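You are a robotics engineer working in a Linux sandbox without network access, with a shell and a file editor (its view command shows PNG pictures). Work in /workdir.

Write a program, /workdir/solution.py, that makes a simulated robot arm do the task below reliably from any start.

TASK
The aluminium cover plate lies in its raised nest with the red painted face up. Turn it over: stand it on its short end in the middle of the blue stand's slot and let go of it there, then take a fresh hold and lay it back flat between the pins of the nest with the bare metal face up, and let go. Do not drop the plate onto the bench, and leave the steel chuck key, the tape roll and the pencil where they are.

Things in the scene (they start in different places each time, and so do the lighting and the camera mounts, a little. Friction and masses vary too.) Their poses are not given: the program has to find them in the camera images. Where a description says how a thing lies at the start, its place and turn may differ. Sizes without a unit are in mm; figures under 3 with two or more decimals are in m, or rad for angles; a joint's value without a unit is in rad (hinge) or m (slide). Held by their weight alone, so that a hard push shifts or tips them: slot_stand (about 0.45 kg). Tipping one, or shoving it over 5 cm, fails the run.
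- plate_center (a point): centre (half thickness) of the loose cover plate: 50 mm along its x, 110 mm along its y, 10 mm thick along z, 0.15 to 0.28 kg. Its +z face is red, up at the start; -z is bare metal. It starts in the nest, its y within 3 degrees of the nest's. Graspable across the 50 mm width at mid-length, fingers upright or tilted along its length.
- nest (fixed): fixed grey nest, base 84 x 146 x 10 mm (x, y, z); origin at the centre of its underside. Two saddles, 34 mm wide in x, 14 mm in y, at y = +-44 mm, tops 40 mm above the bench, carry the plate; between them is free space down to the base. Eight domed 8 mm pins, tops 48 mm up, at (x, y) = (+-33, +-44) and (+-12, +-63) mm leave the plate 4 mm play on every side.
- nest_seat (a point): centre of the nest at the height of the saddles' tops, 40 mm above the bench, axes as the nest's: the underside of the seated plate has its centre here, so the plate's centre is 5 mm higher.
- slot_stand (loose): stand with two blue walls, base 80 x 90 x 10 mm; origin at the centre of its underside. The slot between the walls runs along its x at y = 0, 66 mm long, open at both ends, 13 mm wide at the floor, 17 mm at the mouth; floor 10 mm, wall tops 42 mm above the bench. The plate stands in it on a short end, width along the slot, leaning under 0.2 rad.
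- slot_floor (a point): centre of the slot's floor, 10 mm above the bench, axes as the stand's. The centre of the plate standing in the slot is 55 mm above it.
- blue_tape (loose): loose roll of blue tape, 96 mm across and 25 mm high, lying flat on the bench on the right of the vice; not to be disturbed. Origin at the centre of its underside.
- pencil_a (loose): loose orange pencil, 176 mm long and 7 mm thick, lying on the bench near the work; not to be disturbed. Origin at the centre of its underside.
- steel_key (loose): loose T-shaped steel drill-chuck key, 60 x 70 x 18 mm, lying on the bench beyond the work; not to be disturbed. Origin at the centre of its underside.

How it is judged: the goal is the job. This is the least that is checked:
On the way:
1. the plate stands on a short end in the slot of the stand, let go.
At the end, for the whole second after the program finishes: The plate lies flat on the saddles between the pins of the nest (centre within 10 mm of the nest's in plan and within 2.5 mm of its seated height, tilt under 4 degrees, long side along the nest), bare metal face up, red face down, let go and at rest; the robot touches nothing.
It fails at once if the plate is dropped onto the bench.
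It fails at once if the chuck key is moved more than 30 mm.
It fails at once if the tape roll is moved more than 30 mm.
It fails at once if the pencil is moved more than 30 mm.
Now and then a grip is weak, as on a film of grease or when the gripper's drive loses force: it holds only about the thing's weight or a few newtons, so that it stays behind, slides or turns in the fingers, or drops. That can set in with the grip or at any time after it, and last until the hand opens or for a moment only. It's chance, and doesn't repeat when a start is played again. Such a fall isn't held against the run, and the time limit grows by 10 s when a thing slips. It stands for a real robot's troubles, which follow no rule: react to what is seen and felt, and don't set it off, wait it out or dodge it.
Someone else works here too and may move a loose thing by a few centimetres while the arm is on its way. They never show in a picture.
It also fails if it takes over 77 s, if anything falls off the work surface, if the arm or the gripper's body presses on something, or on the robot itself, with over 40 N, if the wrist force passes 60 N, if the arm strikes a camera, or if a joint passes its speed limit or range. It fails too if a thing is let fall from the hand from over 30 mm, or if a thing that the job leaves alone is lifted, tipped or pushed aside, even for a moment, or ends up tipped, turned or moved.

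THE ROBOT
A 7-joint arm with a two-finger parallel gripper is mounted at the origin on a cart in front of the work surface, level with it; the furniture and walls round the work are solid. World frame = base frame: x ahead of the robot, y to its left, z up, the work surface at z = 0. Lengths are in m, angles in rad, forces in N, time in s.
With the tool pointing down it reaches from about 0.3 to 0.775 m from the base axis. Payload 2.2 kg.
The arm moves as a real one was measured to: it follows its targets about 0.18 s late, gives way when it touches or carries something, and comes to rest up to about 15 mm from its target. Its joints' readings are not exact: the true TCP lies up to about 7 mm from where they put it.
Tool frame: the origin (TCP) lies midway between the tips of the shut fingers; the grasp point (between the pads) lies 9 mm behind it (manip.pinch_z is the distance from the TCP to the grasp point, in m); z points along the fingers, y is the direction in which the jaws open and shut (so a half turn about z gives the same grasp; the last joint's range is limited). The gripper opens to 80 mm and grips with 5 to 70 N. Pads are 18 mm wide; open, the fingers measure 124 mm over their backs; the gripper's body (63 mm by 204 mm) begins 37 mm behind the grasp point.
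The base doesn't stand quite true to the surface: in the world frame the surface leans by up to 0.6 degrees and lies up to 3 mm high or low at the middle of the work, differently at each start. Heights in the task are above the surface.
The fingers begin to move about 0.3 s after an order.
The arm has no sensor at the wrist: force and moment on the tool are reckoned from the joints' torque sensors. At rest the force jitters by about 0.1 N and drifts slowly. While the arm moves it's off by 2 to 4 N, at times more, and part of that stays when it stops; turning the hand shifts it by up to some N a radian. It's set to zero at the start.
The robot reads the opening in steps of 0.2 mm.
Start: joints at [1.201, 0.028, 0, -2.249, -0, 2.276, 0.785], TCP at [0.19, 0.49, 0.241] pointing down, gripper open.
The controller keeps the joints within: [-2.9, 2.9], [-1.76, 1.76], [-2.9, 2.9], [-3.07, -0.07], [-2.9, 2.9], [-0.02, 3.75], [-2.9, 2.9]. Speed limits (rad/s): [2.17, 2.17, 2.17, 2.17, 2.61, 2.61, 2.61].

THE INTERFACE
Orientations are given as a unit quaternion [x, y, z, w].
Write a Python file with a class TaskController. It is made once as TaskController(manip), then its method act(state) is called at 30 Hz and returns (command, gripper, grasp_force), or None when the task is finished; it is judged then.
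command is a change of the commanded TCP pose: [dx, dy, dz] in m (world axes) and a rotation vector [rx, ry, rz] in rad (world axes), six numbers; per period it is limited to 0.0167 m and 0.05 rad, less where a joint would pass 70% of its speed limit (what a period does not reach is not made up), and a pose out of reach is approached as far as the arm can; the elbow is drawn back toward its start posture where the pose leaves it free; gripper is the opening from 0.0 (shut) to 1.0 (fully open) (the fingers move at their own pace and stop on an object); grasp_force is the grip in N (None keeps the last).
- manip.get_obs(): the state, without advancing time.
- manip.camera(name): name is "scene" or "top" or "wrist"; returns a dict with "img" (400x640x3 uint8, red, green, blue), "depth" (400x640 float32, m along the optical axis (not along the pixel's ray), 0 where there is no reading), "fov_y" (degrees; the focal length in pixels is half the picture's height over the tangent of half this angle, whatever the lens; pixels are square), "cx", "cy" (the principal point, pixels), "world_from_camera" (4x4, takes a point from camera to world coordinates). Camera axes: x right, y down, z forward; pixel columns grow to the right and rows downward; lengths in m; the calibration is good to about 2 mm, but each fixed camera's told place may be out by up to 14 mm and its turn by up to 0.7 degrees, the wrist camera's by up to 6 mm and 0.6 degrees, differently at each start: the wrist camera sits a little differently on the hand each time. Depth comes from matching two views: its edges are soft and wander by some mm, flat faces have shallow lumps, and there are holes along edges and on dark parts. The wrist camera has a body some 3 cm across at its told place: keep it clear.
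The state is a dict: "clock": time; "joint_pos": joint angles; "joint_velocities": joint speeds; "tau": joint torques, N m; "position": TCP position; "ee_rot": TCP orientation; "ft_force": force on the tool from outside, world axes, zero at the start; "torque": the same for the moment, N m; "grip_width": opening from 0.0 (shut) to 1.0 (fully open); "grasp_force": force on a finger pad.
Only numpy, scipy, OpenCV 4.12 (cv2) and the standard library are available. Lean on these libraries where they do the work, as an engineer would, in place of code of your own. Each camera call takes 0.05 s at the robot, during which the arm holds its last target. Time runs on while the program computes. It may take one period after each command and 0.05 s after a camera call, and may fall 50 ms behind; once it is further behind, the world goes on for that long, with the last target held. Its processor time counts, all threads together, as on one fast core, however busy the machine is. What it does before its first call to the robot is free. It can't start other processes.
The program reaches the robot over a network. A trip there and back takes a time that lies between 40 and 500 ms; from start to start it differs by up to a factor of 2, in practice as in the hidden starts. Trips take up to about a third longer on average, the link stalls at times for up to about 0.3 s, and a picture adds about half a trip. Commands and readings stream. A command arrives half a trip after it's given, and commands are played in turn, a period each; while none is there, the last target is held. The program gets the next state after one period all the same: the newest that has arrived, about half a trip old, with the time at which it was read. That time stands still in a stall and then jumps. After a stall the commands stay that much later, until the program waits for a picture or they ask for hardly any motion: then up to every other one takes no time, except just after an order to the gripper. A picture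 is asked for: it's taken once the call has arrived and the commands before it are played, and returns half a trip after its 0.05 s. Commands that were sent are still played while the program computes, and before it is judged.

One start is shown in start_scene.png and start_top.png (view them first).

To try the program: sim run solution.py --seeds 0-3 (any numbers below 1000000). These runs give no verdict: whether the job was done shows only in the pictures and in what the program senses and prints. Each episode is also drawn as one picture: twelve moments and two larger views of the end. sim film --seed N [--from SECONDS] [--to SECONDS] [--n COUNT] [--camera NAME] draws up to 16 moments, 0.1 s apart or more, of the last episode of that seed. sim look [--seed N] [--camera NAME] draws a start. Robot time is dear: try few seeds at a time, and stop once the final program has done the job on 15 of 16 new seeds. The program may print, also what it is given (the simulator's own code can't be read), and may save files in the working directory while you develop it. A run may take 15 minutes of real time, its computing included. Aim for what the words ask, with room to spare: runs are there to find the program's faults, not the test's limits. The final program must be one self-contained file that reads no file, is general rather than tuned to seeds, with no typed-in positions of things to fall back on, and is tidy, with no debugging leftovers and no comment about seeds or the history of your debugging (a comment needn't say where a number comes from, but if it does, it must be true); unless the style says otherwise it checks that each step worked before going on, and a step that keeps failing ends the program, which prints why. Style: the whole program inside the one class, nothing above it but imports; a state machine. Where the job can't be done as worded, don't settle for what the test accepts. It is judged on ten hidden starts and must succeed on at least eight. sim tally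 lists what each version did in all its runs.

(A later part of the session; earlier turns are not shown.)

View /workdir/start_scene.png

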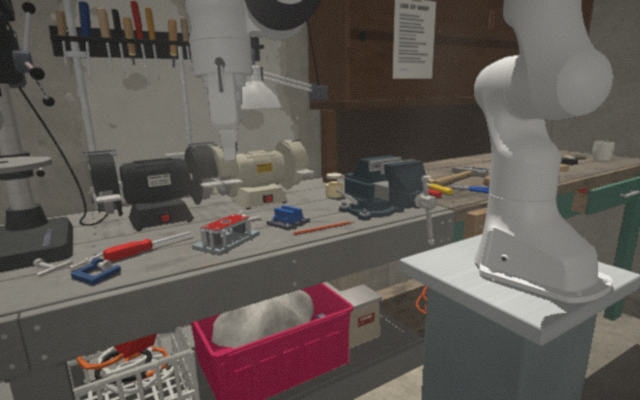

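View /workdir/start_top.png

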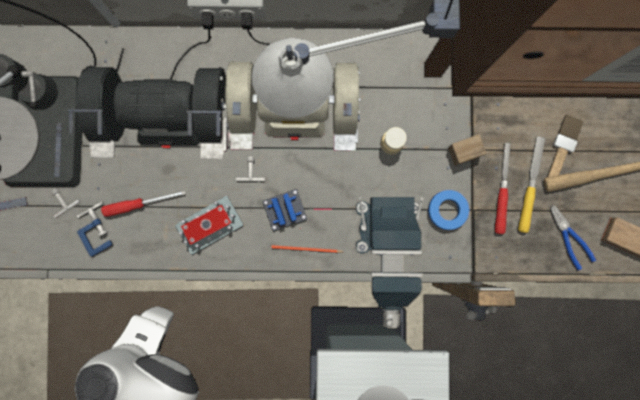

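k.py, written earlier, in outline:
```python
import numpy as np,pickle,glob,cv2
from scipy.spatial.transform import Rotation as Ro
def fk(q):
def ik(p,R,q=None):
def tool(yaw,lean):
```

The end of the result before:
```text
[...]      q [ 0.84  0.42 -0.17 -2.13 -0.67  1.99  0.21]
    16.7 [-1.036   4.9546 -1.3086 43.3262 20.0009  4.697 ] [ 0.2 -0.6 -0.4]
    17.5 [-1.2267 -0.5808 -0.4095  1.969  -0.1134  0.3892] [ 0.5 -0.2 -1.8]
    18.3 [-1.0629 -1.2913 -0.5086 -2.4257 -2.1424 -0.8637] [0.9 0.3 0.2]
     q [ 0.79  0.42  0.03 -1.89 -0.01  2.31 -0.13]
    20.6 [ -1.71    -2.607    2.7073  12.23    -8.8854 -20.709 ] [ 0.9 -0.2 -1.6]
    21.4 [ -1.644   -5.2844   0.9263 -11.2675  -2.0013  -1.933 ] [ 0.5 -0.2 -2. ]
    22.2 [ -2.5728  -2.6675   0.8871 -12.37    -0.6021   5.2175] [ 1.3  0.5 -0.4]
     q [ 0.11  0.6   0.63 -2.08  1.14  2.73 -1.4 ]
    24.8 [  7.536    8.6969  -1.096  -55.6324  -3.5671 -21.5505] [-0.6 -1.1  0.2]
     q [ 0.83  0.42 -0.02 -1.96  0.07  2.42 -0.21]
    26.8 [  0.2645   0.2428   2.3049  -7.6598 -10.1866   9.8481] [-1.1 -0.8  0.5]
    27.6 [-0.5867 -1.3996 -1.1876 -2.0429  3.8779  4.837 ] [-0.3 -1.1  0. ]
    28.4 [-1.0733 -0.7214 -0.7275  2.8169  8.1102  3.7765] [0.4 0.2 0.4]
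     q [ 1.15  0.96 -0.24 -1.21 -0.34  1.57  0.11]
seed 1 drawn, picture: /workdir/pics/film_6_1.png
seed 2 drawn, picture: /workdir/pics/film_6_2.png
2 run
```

```bash
cd /workdir; cat > v.py <<'E'
from k import *
import matplotlib; matplotlib.use('Agg'); import matplotlib.pyplot as plt
E
python3 v.py; cat > v.py <<'E'
from k import *
for j,f in enumerate(sorted(glob.glob('d/q*.pkl'))):
    log,pics=pickle.load(open(f,'rb'))
    rows=[]
    for n,c,st in pics:
        if n in('nestV','nestB','nestA','standV','standB','standA'):
            P=pts(c);h=cv2.applyColorMap(np.clip((P[...,2]+.01)/.08*255,0,255).astype('u1'),cv2.COLORMAP_TURBO);h[c['depth']==0]=0
            rows.append(np.hstack([c['img'][...,::-1],h]))
    cv2.imwrite(f'd/w{j}a.png',np.vstack(rows[:3]));cv2.imwrite(f'd/w{j}b.png',np.vstack(rows[3:]))
E
python3 v.py
```

View /workdir/d/w0a.png

View /workdir/d/w0b.png

View /workdir/pics/film_6_2.png

```text
Traceback (most recent call last):
  File "/workdir/v.py", line 2, in <module>
    import matplotlib; matplotlib.use('Agg'); import matplotlib.pyplot as plt
    ^^^^^^^^^^^^^^^^^
ModuleNotFoundError: No module named 'matplotlib'
```

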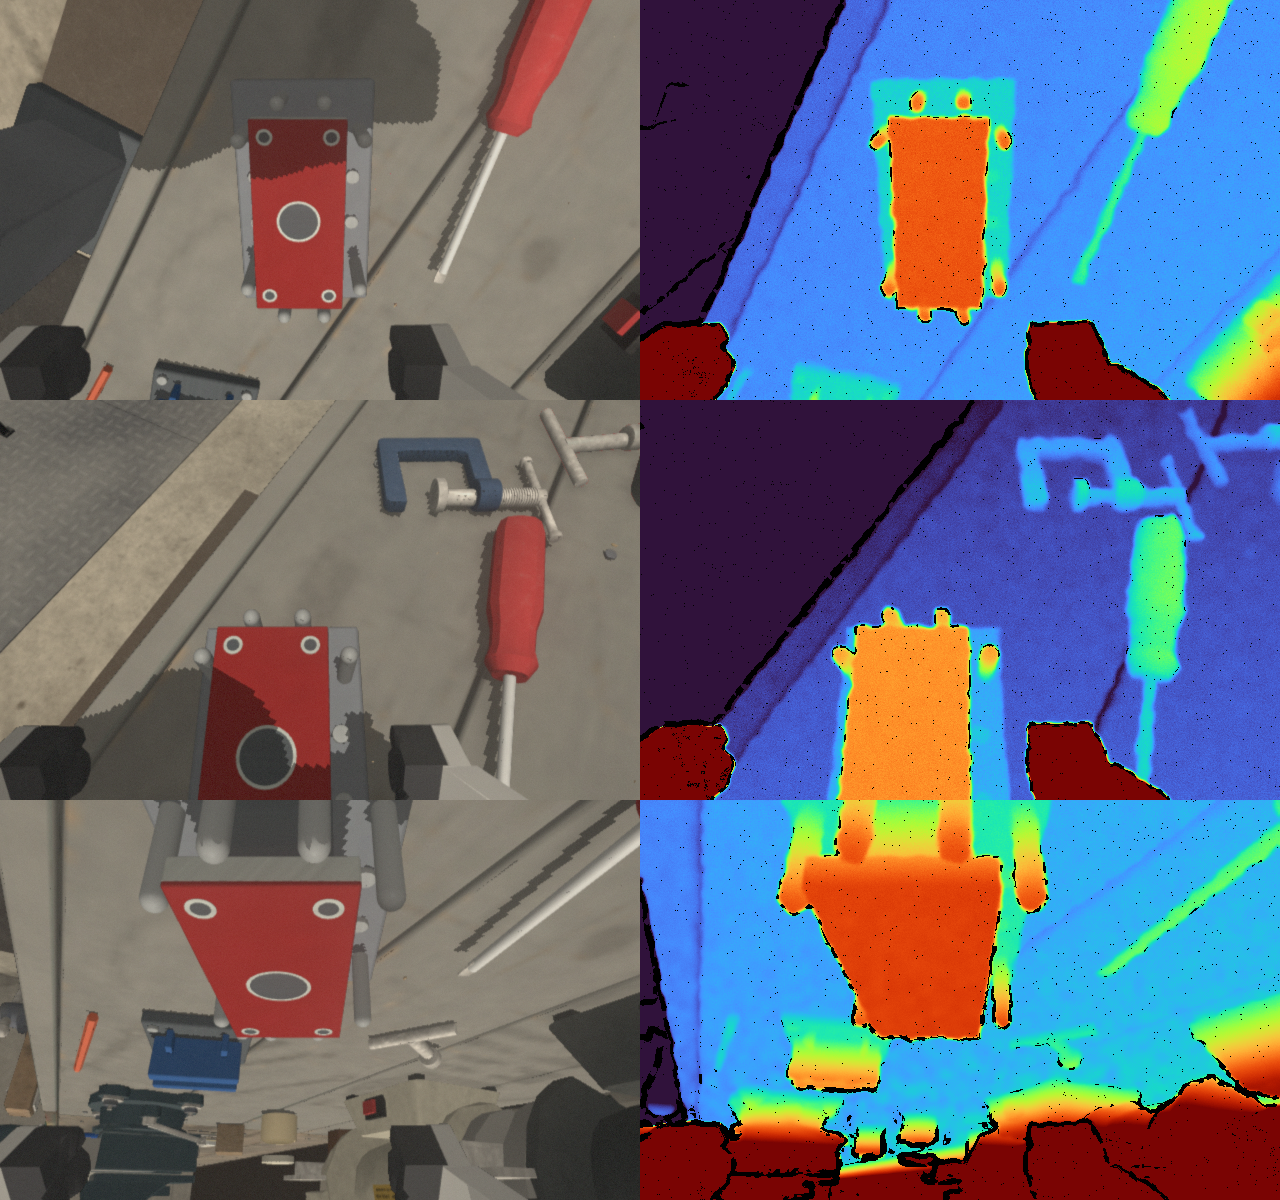

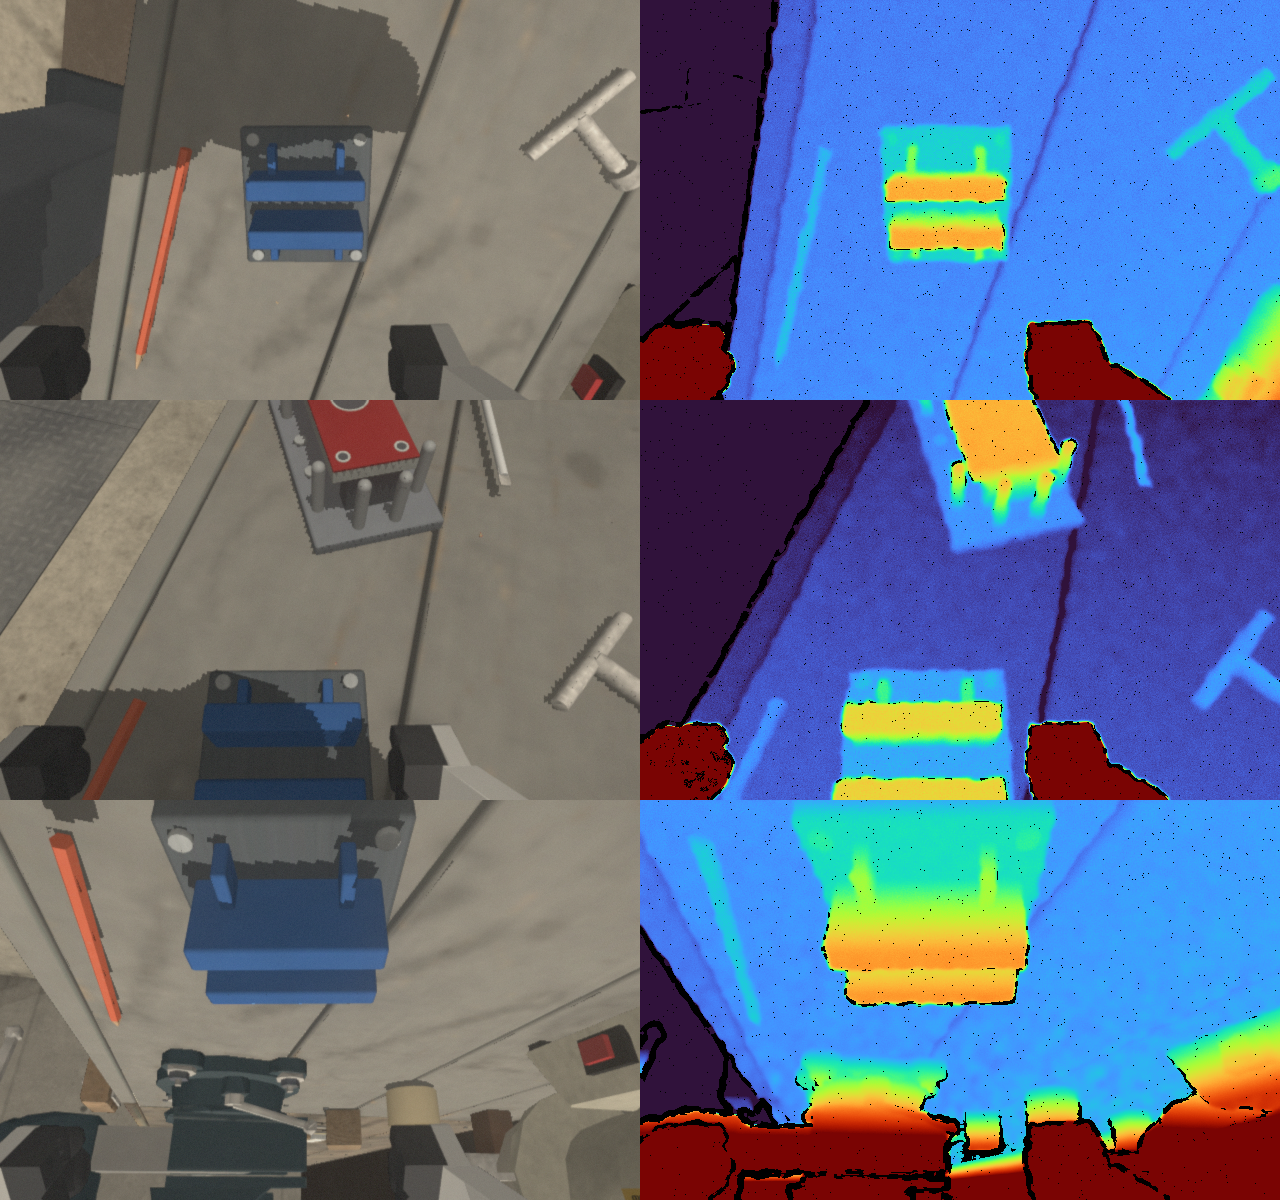

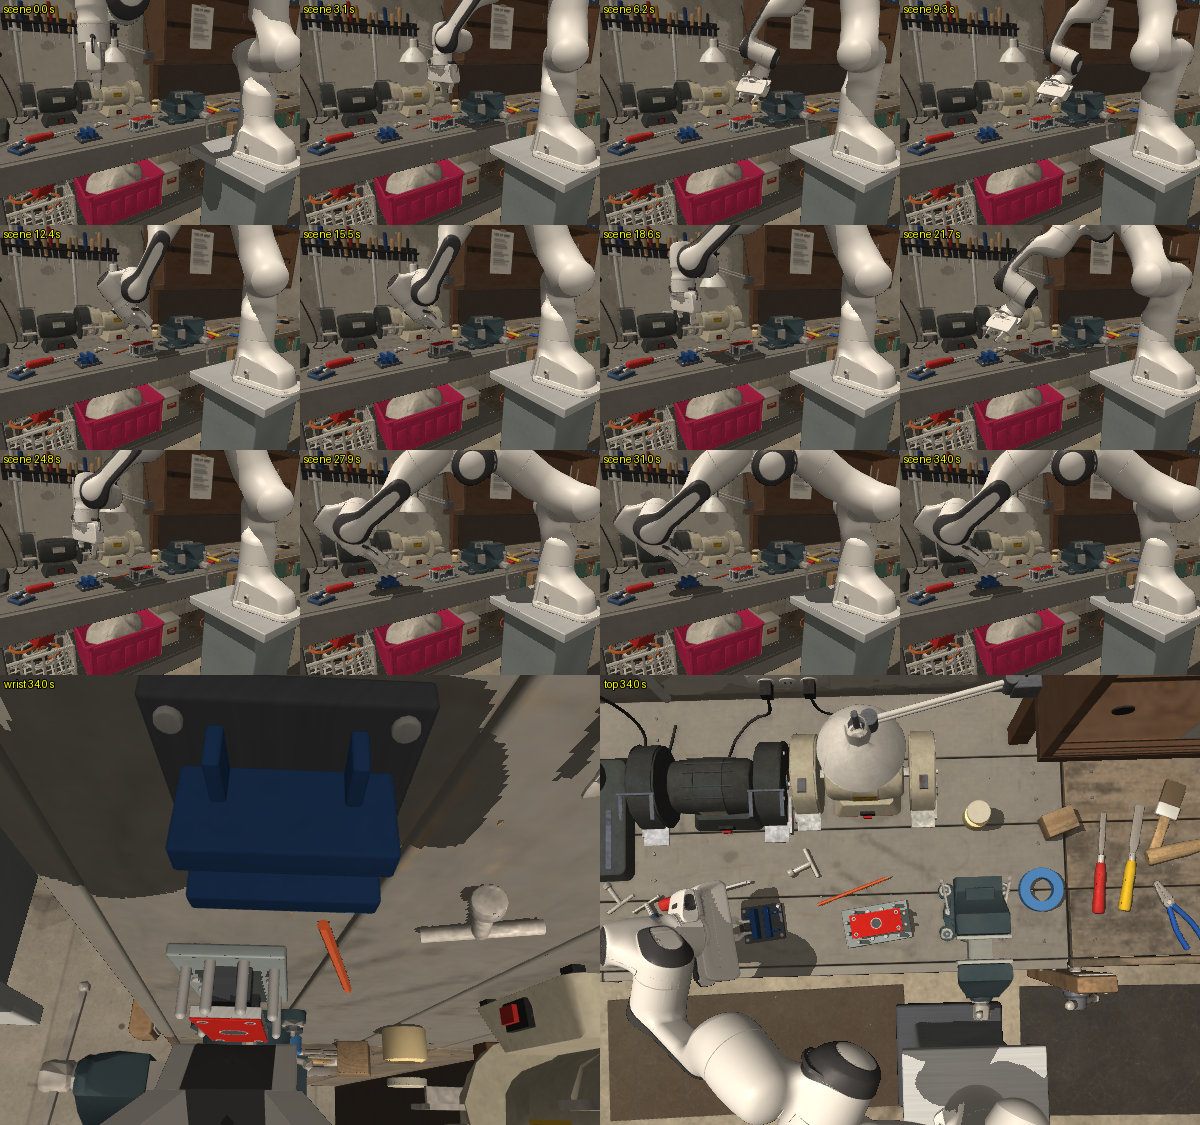

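```bash
cd /workdir; cat > v2.py <<'E'
from k import *
def toolT(st):
    T=np.eye(4);T[:3,3]=st['position'];T[:3,:3]=Ro.from_quat(st['ee_rot']).as_matrix();return T
def scat(a,b,lim,S=600,col=None):
    im=np.full((S,S,3),255,'u1');sc=S/(lim[1]-lim[0])
    for g in np.arange(np.ceil(lim[0]/10)*10,lim[1],10):
        cv2.line(im,(int((g-lim[0])*sc),0),(int((g-lim[0])*sc),S),(200,200,200));cv2.putText(im,'%d'%g,(int((g-lim[0])*sc),10),0,.35,0)
    for g in np.arange(np.ceil(lim[2]/10)*10,lim[2]+lim[1]-lim[0],10):
        cv2.line(im,(0,S-int((g-lim[2])*sc)),(S,S-int((g-lim[2])*sc)),(200,200,200));cv2.putText(im,'%d'%g,(0,S-int((g-lim[2])*sc)),0,.35,0)
    u=((a-lim[0])*sc).astype(int);v=S-((b-lim[2])*sc).astype(int);m=(u>=0)&(u<S)&(v>=0)&(v<S)
    im[v[m],u[m]]=(0,0,0) if col is None else col[m];return im
if __name__=='__main__':
  rows=[]
  for j,f in enumerate(sorted(glob.glob('d/q*.pkl'))):
    log,pics=pickle.load(open(f,'rb'))
    D={n:(c,st) for n,c,st in pics}
    c,st=D['start'];T=toolT(st);P=(pts(c)[c['depth']>0]-T[:3,3])@T[:3,:3]*1000;P=P[P[:,2]<20]
    r=[scat(P[:,1],P[:,2],(-65,65,-80),500),scat(P[:,0],P[:,2],(-25,35,-45),500),scat(P[:,1],P[:,0],(-65,65,-60),500)]
    rows.append(np.hstack(r))
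    for n in('nestV','nestB','nestA'):
        c,st=D[n];h=cv2.cvtColor(c['img'],cv2.COLOR_RGB2HSV);P=pts(c);m=((h[...,0]<6)|(h[...,0]>172))&(h[...,1]>120)&(c['depth']>0)&(P[...,2]>.04)
        print(n,cv2.minAreaRect(P[m][:,:2].astype('f4')*1000),np.median(P[m][:,2]))
    if j==0:
      for i in range(0,len(log),3):
        st,p,R=log[i]
        if 3.8<st['clock']<8.2: print('%.2f'%st['clock'],(p*1000).round(1),(st['position']*1000).round(1),(Ro.from_matrix(R@toolT(st)[:3,:3].T).as_rotvec()*1000).round(0),st['joint_pos'].round(3),st['ft_force'].round(1))
  cv2.imwrite('d/f.png',np.vstack(rows))
E
python3 v2.py
```

View /workdir/d/f.png

```text
nestV ((517.9330444335938, 522.0442504882812), (251.94383239746094, 122.28305053710938), 24.36186981201172) 0.05442880647407376
nestB ((416.1021423339844, 502.22174072265625), (51.843292236328125, 72.77208709716797), 29.81243324279785) 0.048333860178153984
nestA ((521.8729858398438, 359.84698486328125), (78.93563842773438, 439.9764404296875), 38.104496002197266) 0.057850903851668536
3.88 [415.3 502.7 168.5] [414.2 497.8 170.2] [ 9. 27. 21.] [ 0.888  0.465 -0.011 -1.82   0.     2.285 -0.43 ] [ 2.   7.2 -1.5]
3.97 [415.3 502.7 168.5] [414.2 497.8 170.1] [ 9. 27. 21.] [ 0.888  0.465 -0.011 -1.82   0.     2.285 -0.43 ] [ 2.2  7.  -1. ]
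4.35 [415.3 502.7 168.4] [414.2 497.9 170.1] [ 9. 27. 21.] [ 0.886  0.465 -0.01  -1.82   0.     2.285 -0.43 ] [ 1.6  7.3 -1.4]
4.44 [415.5 502.5 167.4] [414.2 497.9 170.1] [20. 33. 21.] [ 0.886  0.465 -0.009 -1.82  -0.     2.285 -0.43 ] [ 1.7  7.1 -1.5]
4.53 [416.1 501.8 164.7] [414.2 497.9 170.1] [51. 50. 22.] [ 0.886  0.465 -0.009 -1.82  -0.     2.285 -0.43 ] [ 1.6  7.1 -1.7]
4.63 [417.2 500.7 159.8] [414.2 497.9 170.1] [105.  80.  22.] [ 0.886  0.465 -0.009 -1.82   0.     2.285 -0.43 ] [ 1.5  7.  -1.4]
4.74 [418.7 499.2 153.1] [413.9 498.  169.7] [175. 115.  21.] [ 0.88   0.466 -0.004 -1.82   0.009  2.285 -0.438] [ 2.1  7.2 -1.1]
4.85 [420.5 497.3 144.9] [413.8 499.  168.4] [244. 144.  21.] [ 0.863  0.468  0.009 -1.82   0.043  2.29  -0.466] [3.2 3.9 2.2]
4.94 [422.5 495.2 136.1] [415.5 501.1 166. ] [302. 171.  20.] [ 0.835  0.475  0.029 -1.821  0.095  2.307 -0.512] [3.9 4.3 0.7]
5.05 [424.4 493.2 127.4] [418.4 501.8 160.1] [334. 181.  19.] [ 0.785  0.484  0.063 -1.83   0.181  2.338 -0.591] [2.1 6.  0.7]
5.13 [426.1 491.4 119.7] [420.5 500.7 153.8] [362. 191.  17.] [ 0.737  0.494  0.098 -1.842  0.261  2.364 -0.669] [4.3 5.5 1. ]
5.25 [427.5 490.  113.5] [422.7 498.1 143.1] [331. 163.  15.] [ 0.652  0.513  0.162 -1.86   0.398  2.393 -0.807] [ 2.8  5.7 -0.4]
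5.35 [428.4 489.  109.4] [424.9 494.2 133.2] [288. 132.  12.] [ 0.572  0.537  0.222 -1.871  0.519  2.405 -0.936] [ 3.8  2.2 -1.1]
5.44 [428.8 488.5 107.3] [427.5 490.2 124.4] [232.  98.  12.] [ 0.499  0.563  0.274 -1.875  0.617  2.405 -1.047] [ 2.9  2.8 -0.9]
5.55 [429.  488.4 106.7] [431.4 486.  114.9] [159.  62.  16.] [ 0.426  0.597  0.327 -1.876  0.706  2.404 -1.157] [ 4.5  3.8 -3.3]
5.64 [429.  488.4 106.7] [432.7 483.  108.2] [108.  36.  16.] [ 0.379  0.621  0.36  -1.876  0.757  2.398 -1.226] [ 3.1  2.8 -3.3]
5.71 [429.  488.4 106.7] [432.8 481.4 104.8] [82. 22. 15.] [ 0.354  0.635  0.379 -1.876  0.781  2.393 -1.26 ] [ 4.1  2.5 -3.7]
5.85 [429.  488.4 106.7] [432.2 480.8 102.2] [51.  9. 12.] [ 0.326  0.649  0.402 -1.876  0.804  2.387 -1.297] [ 3.6  2.  -3.3]
5.94 [429.  488.4 106.7] [431.5 482.  103.1] [44.  8. 10.] [ 0.32   0.65   0.409 -1.876  0.807  2.387 -1.303] [ 3.2  3.8 -2.6]
6.04 [429.  488.4 106.7] [430.  483.8 104.1] [41.  7.  7.] [ 0.319  0.65   0.414 -1.876  0.807  2.387 -1.304] [ 3.8  3.1 -3. ]
6.12 [429.  488.4 106.7] [429.  484.8 104.5] [40.  7.  5.] [ 0.319  0.65   0.416 -1.876  0.807  2.387 -1.304] [ 3.6  3.7 -3.8]
6.23 [428.8 488.  107.4] [428.6 485.4 104.7] [43.  6. -1.] [ 0.319  0.65   0.417 -1.876  0.807  2.387 -1.304] [ 2.5  3.8 -3.9]
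6.33 [428.3 486.6 110.2] [428.6 485.3 104.8] [ 58.   4. -18.] [ 0.318  0.65   0.418 -1.876  0.807  2.387 -1.304] [ 2.1  4.1 -3.9]
6.45 [428.3 486.5 110.3] [428.9 485.2 105. ] [ 58.   3. -18.] [ 0.317  0.65   0.419 -1.876  0.807  2.387 -1.304] [ 1.9  4.1 -3.7]
6.54 [428.3 486.5 110.3] [429.1 485.6 105.7] [ 55.   2. -16.] [ 0.314  0.65   0.421 -1.876  0.812  2.387 -1.306] [ 3.7  4.5 -4.3]
6.63 [428.3 486.5 110.3] [429.7 486.7 107.7] [42. -2. -9.] [ 0.308  0.65   0.427 -1.876  0.827  2.387 -1.315] [ 5.1  4.1 -3.4]
6.74 [428.3 486.5 110.3] [431.1 486.8 109.2] [33. -4. -4.] [ 0.302  0.65   0.432 -1.876  0.837  2.387 -1.323] [ 3.6  3.4 -3.4]
6.85 [428.3 486.5 110.3] [431.9 486.5 109.8] [30. -4. -2.] [ 0.298  0.65   0.434 -1.876  0.84   2.387 -1.325] [ 3.9  4.8 -3.8]
6.95 [428.3 486.5 110.3] [432.  486.5 110. ] [29. -4. -2.] [ 0.297  0.65   0.435 -1.876  0.84   2.387 -1.326] [ 4.6  4.8 -3.6]
7.04 [427.4 485.9 109.9] [431.9 486.7 110.2] [26. -6. -3.] [ 0.296  0.65   0.436 -1.876  0.84   2.387 -1.326] [ 5.3  4.2 -3.8]
7.14 [424.4 483.5 108.5] [431.6 486.9 110.3] [ 18. -14.  -8.] [ 0.296  0.65   0.436 -1.876  0.84   2.387 -1.326] [ 4.5  3.4 -3.4]
7.24 [424.2 483.4 108.5] [431.5 487.1 110.3] [ 17. -14.  -9.] [ 0.296  0.65   0.437 -1.876  0.84   2.387 -1.326] [ 4.3  3.4 -3.7]
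7.34 [424.2 483.4 108.5] [431.5 487.  110. ] [ 18. -14.  -8.] [ 0.296  0.65   0.437 -1.877  0.841  2.389 -1.326] [ 4.4  3.6 -2.7]
7.43 [424.2 483.4 108.5] [430.8 486.7 108.6] [ 20. -11.  -5.] [ 0.296  0.65   0.438 -1.881  0.842  2.397 -1.327] [ 3.   3.3 -3.5]
7.53 [424.2 483.4 108.5] [429.8 486.4 107.3] [ 21. -10.  -4.] [ 0.296  0.65   0.44  -1.885  0.843  2.402 -1.328] [ 2.1  3.7 -2.3]
7.64 [424.2 483.4 108.5] [429.1 486.2 106.5] [ 22. -10.  -3.] [ 0.296  0.65   0.441 -1.888  0.844  2.405 -1.329] [ 4.   3.6 -2.8]
7.74 [424.2 483.4 108.5] [429.  486.2 106.4] [ 22. -10.  -3.] [ 0.296  0.65   0.441 -1.888  0.844  2.406 -1.329] [ 4.3  3.6 -2.5]
nestV ((437.3812561035156, 197.04486083984375), (52.13581085205078, 115.72969818115234), 7.799560546875) 0.05220558201539133
nestB ((430.2714538574219, 210.37677001953125), (50.77644348144531, 87.65422058105469), 8.400104522705078) 0.045502623929846275
nestA ((435.82830810546875, 186.3820343017578), (59.70233917236328, 147.38206481933594), 8.488340377807617) 0.05556370421616372
```

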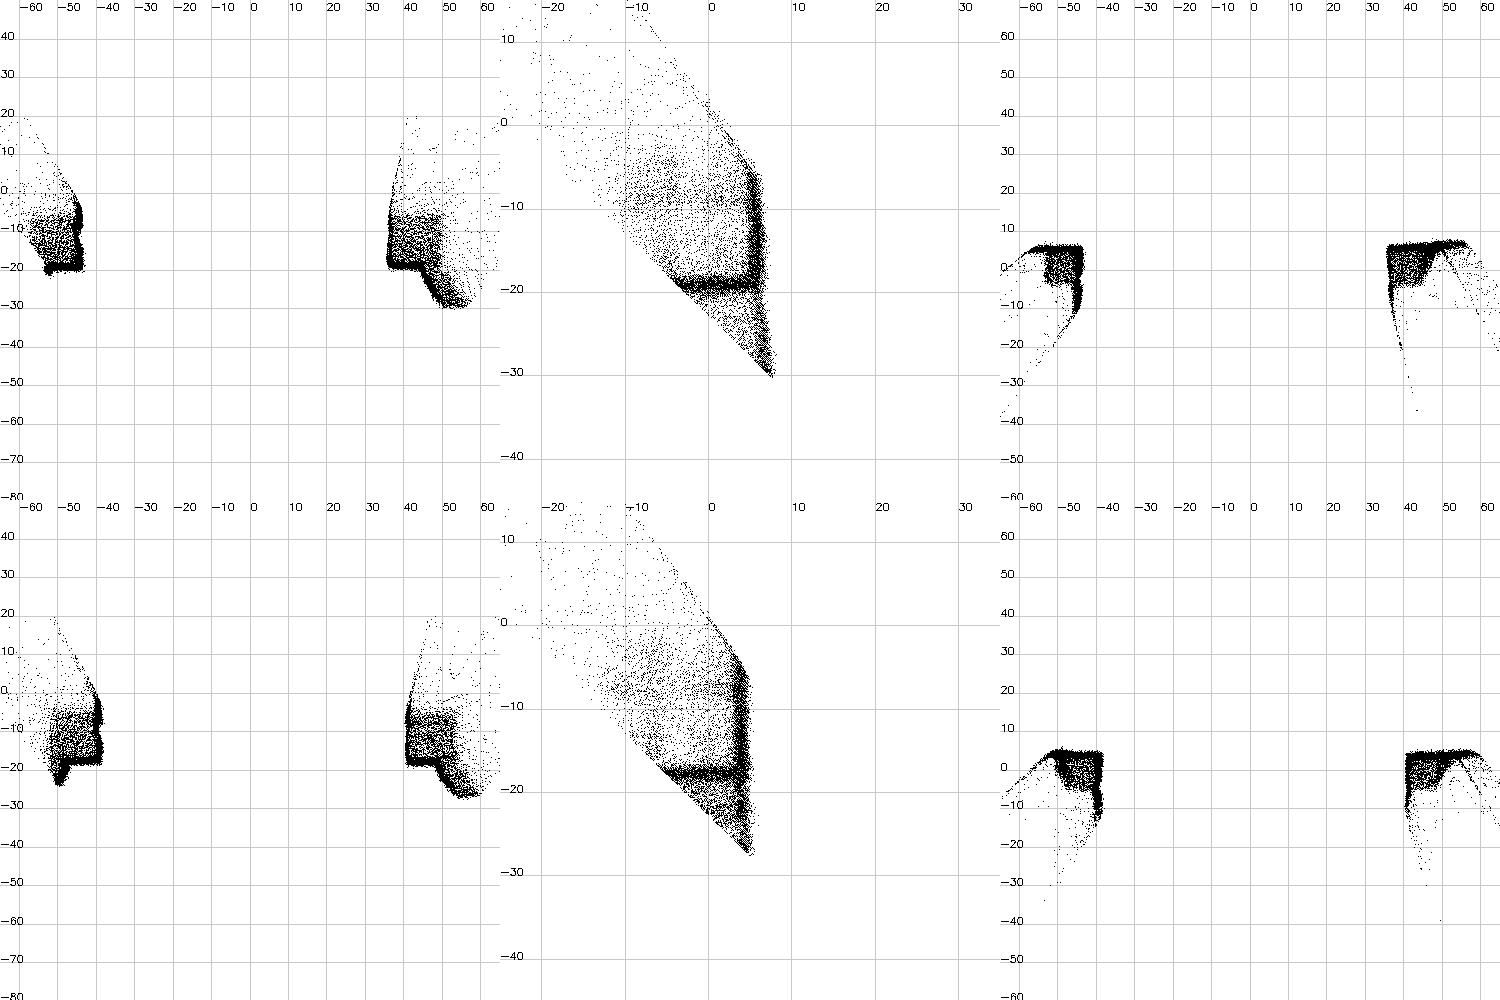

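```bash
cd /workdir; cat > dyn.py <<'E'
from k import *
def jac(q):
    F,T=fk(q);return np.array([np.r_[np.cross(f[:3,2],T[:3,3]-f[:3,3]),f[:3,2]] for f in F]).T,T
def plot(t,series,W=1500,H=140,lim=.04):
    im=np.full((H,W,3),255,'u1');cv2.line(im,(0,H//2),(W,H//2),(150,150,150));cv2.line(im,(0,0),(W,0),0)
    for g in np.arange(-lim,lim,lim/4): cv2.line(im,(0,int(H/2-g/lim*H/2)),(W,int(H/2-g/lim*H/2)),(225,225,225))
    for g in np.arange(np.ceil(t[0]),t[-1],2): cv2.putText(im,'%d'%g,(int((g-t[0])/(t[-1]-t[0])*W),H-3),0,.35,0)
    for s,c in zip(series,[(0,0,255),(0,160,0),(255,0,0),(0,0,0)]):
        cv2.polylines(im,[np.c_[(t-t[0])/(t[-1]-t[0])*W,H/2-np.clip(s/lim,-1,1)*H/2].astype('i4')],False,c)
    return im
if __name__=='__main__':
  rows=[]
  for j,f in enumerate(sorted(glob.glob('d/q*.pkl'))):
    log,pics=pickle.load(open(f,'rb'))
    t=np.array([l[0]['clock'] for l in log]);Q=np.array([l[0]['joint_pos'] for l in log]);V=np.array([l[0]['joint_velocities'] for l in log])
    best=None
    for k in (0,.002,.005,.01,.02,.03,.05,.1):
        q=Q0.copy();QT=[]
        for st,p,R in log:
            for i in range(3):
                J,T=jac(q);e=np.r_[p-T[:3,3],Ro.from_matrix(R@T[:3,:3].T).as_rotvec()];Jp=np.linalg.pinv(J)
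                q=q+Jp@e+(i==0)*k*(np.eye(7)-Jp@J)@(Q0-q)
            QT.append(q)
        QT=np.array(QT)
        r=[(np.sqrt(((QT[:-L]-Q[L:])**2).mean()),L) for L in range(5,16)];print(k,min(r))
        if best is None or min(r)<best[0]: best=(min(r),QT)
    (_,L),QT=best;E=QT[:-L]-Q[L:]
    rows+= [plot(t[L:],[E[:,i],V[L:,i]*.2],H=110) for i in range(7)]
  cv2.imwrite('d/f.png',np.vstack(rows))
E
python3 dyn.py
```

View /workdir/d/f.png

```text
0 (np.float64(0.10993478174153481), 12)
0.002 (np.float64(0.08055198179651152), 12)
0.005 (np.float64(0.07105644978166822), 12)
0.01 (np.float64(0.06989428544037213), 12)
0.02 (np.float64(0.07026633926253688), 12)
0.03 (np.float64(0.07008613618407793), 12)
0.05 (np.float64(0.06950453068331881), 12)
0.1 (np.float64(0.06869762210659235), 12)
0 (np.float64(0.1686022711224062), 14)
0.002 (np.float64(0.13924618606469696), 14)
0.005 (np.float64(0.12220634210724288), 14)
0.01 (np.float64(0.11236799929562585), 14)
0.02 (np.float64(0.10906837799323693), 14)
0.03 (np.float64(0.11204821914166499), 14)
0.05 (np.float64(0.12034386893283254), 14)
0.1 (np.float64(0.13138442665676095), 14)
```

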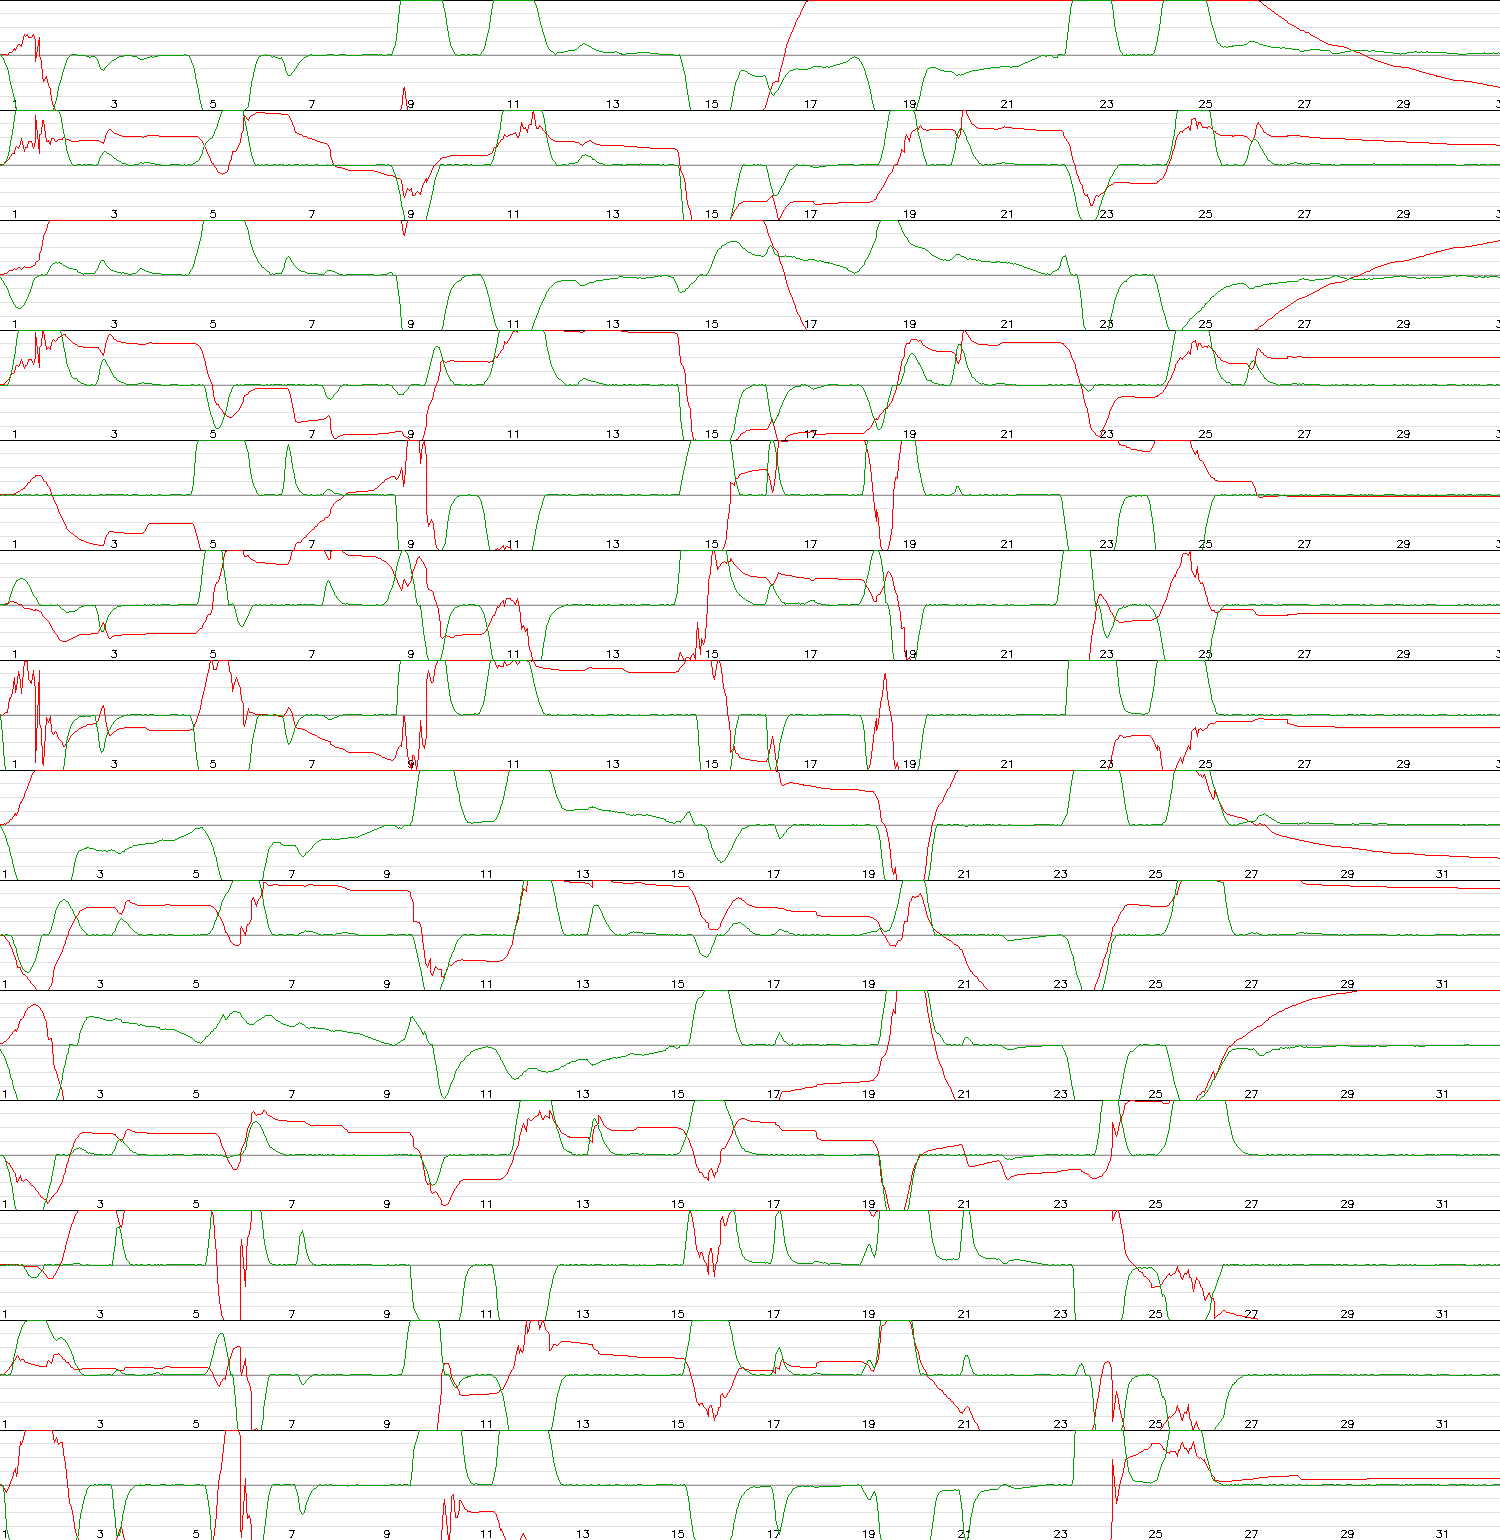

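```bash
cd /workdir; cat > v3.py <<'E'
from v2 import *
rows=[]
for j,f in enumerate(sorted(glob.glob('d/q*.pkl'))):
    log,pics=pickle.load(open(f,'rb'))
    D={n:(c,st) for n,c,st in pics}
    c,st=D['standV'];h=cv2.cvtColor(c['img'],cv2.COLOR_RGB2HSV);P=pts(c)*1000
    b=(h[...,0]>100)&(h[...,0]<120)&(h[...,1]>100)&(c['depth']>0)&(np.linalg.norm(P[...,:2]-st['position'][:2]*1000,axis=-1)<80)
    top=np.percentile(P[b][:,2],85);m=b&(P[...,2]>top-2);r=cv2.minAreaRect(P[m][:,:2].astype('f4'));print(r,top)
    R=Ro.from_euler('z',(r[2]+30)%90-30,degrees=True).as_matrix();o=np.r_[r[0],top-42]
    print('blue hsv',np.percentile(h[b],[2,50,98],axis=0))
    r=[]
    for n in('standV','standA'):
        c,st=D[n];L=(pts(c)[c['depth']>0]*1000-o)@R
        m=(abs(L[:,0])<12);r.append(scat(L[m,1],L[m,2],(-50,50,-10),500))
    c,st=D['standV'];L=(pts(c)[c['depth']>0]*1000-o)@R
    m=L[:,2]>6;r.append(scat(L[m,0],L[m,1],(-50,50,-50),500,cv2.applyColorMap(np.clip(L[m,2]*5,0,255).astype('u1'),cv2.COLORMAP_TURBO)[:,0]))
    rows.append(np.hstack(r))
cv2.imwrite('d/f.png',np.vstack(rows))
E
python3 v3.py
```

View /workdir/d/f.png

```text
((449.20599365234375, 283.7971496582031), (63.782283782958984, 41.296958923339844), 16.644983291625977) 45.42992806177203
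blue hsv [[106. 103.  71.]
 [107. 132. 137.]
 [110. 142. 152.]]
((448.2497253417969, 454.2566833496094), (63.6469841003418, 41.78123474121094), 7.242443084716797) 46.92262462281581
blue hsv [[107. 119.  71.]
 [108. 147. 114.]
 [110. 158. 130.]]
```

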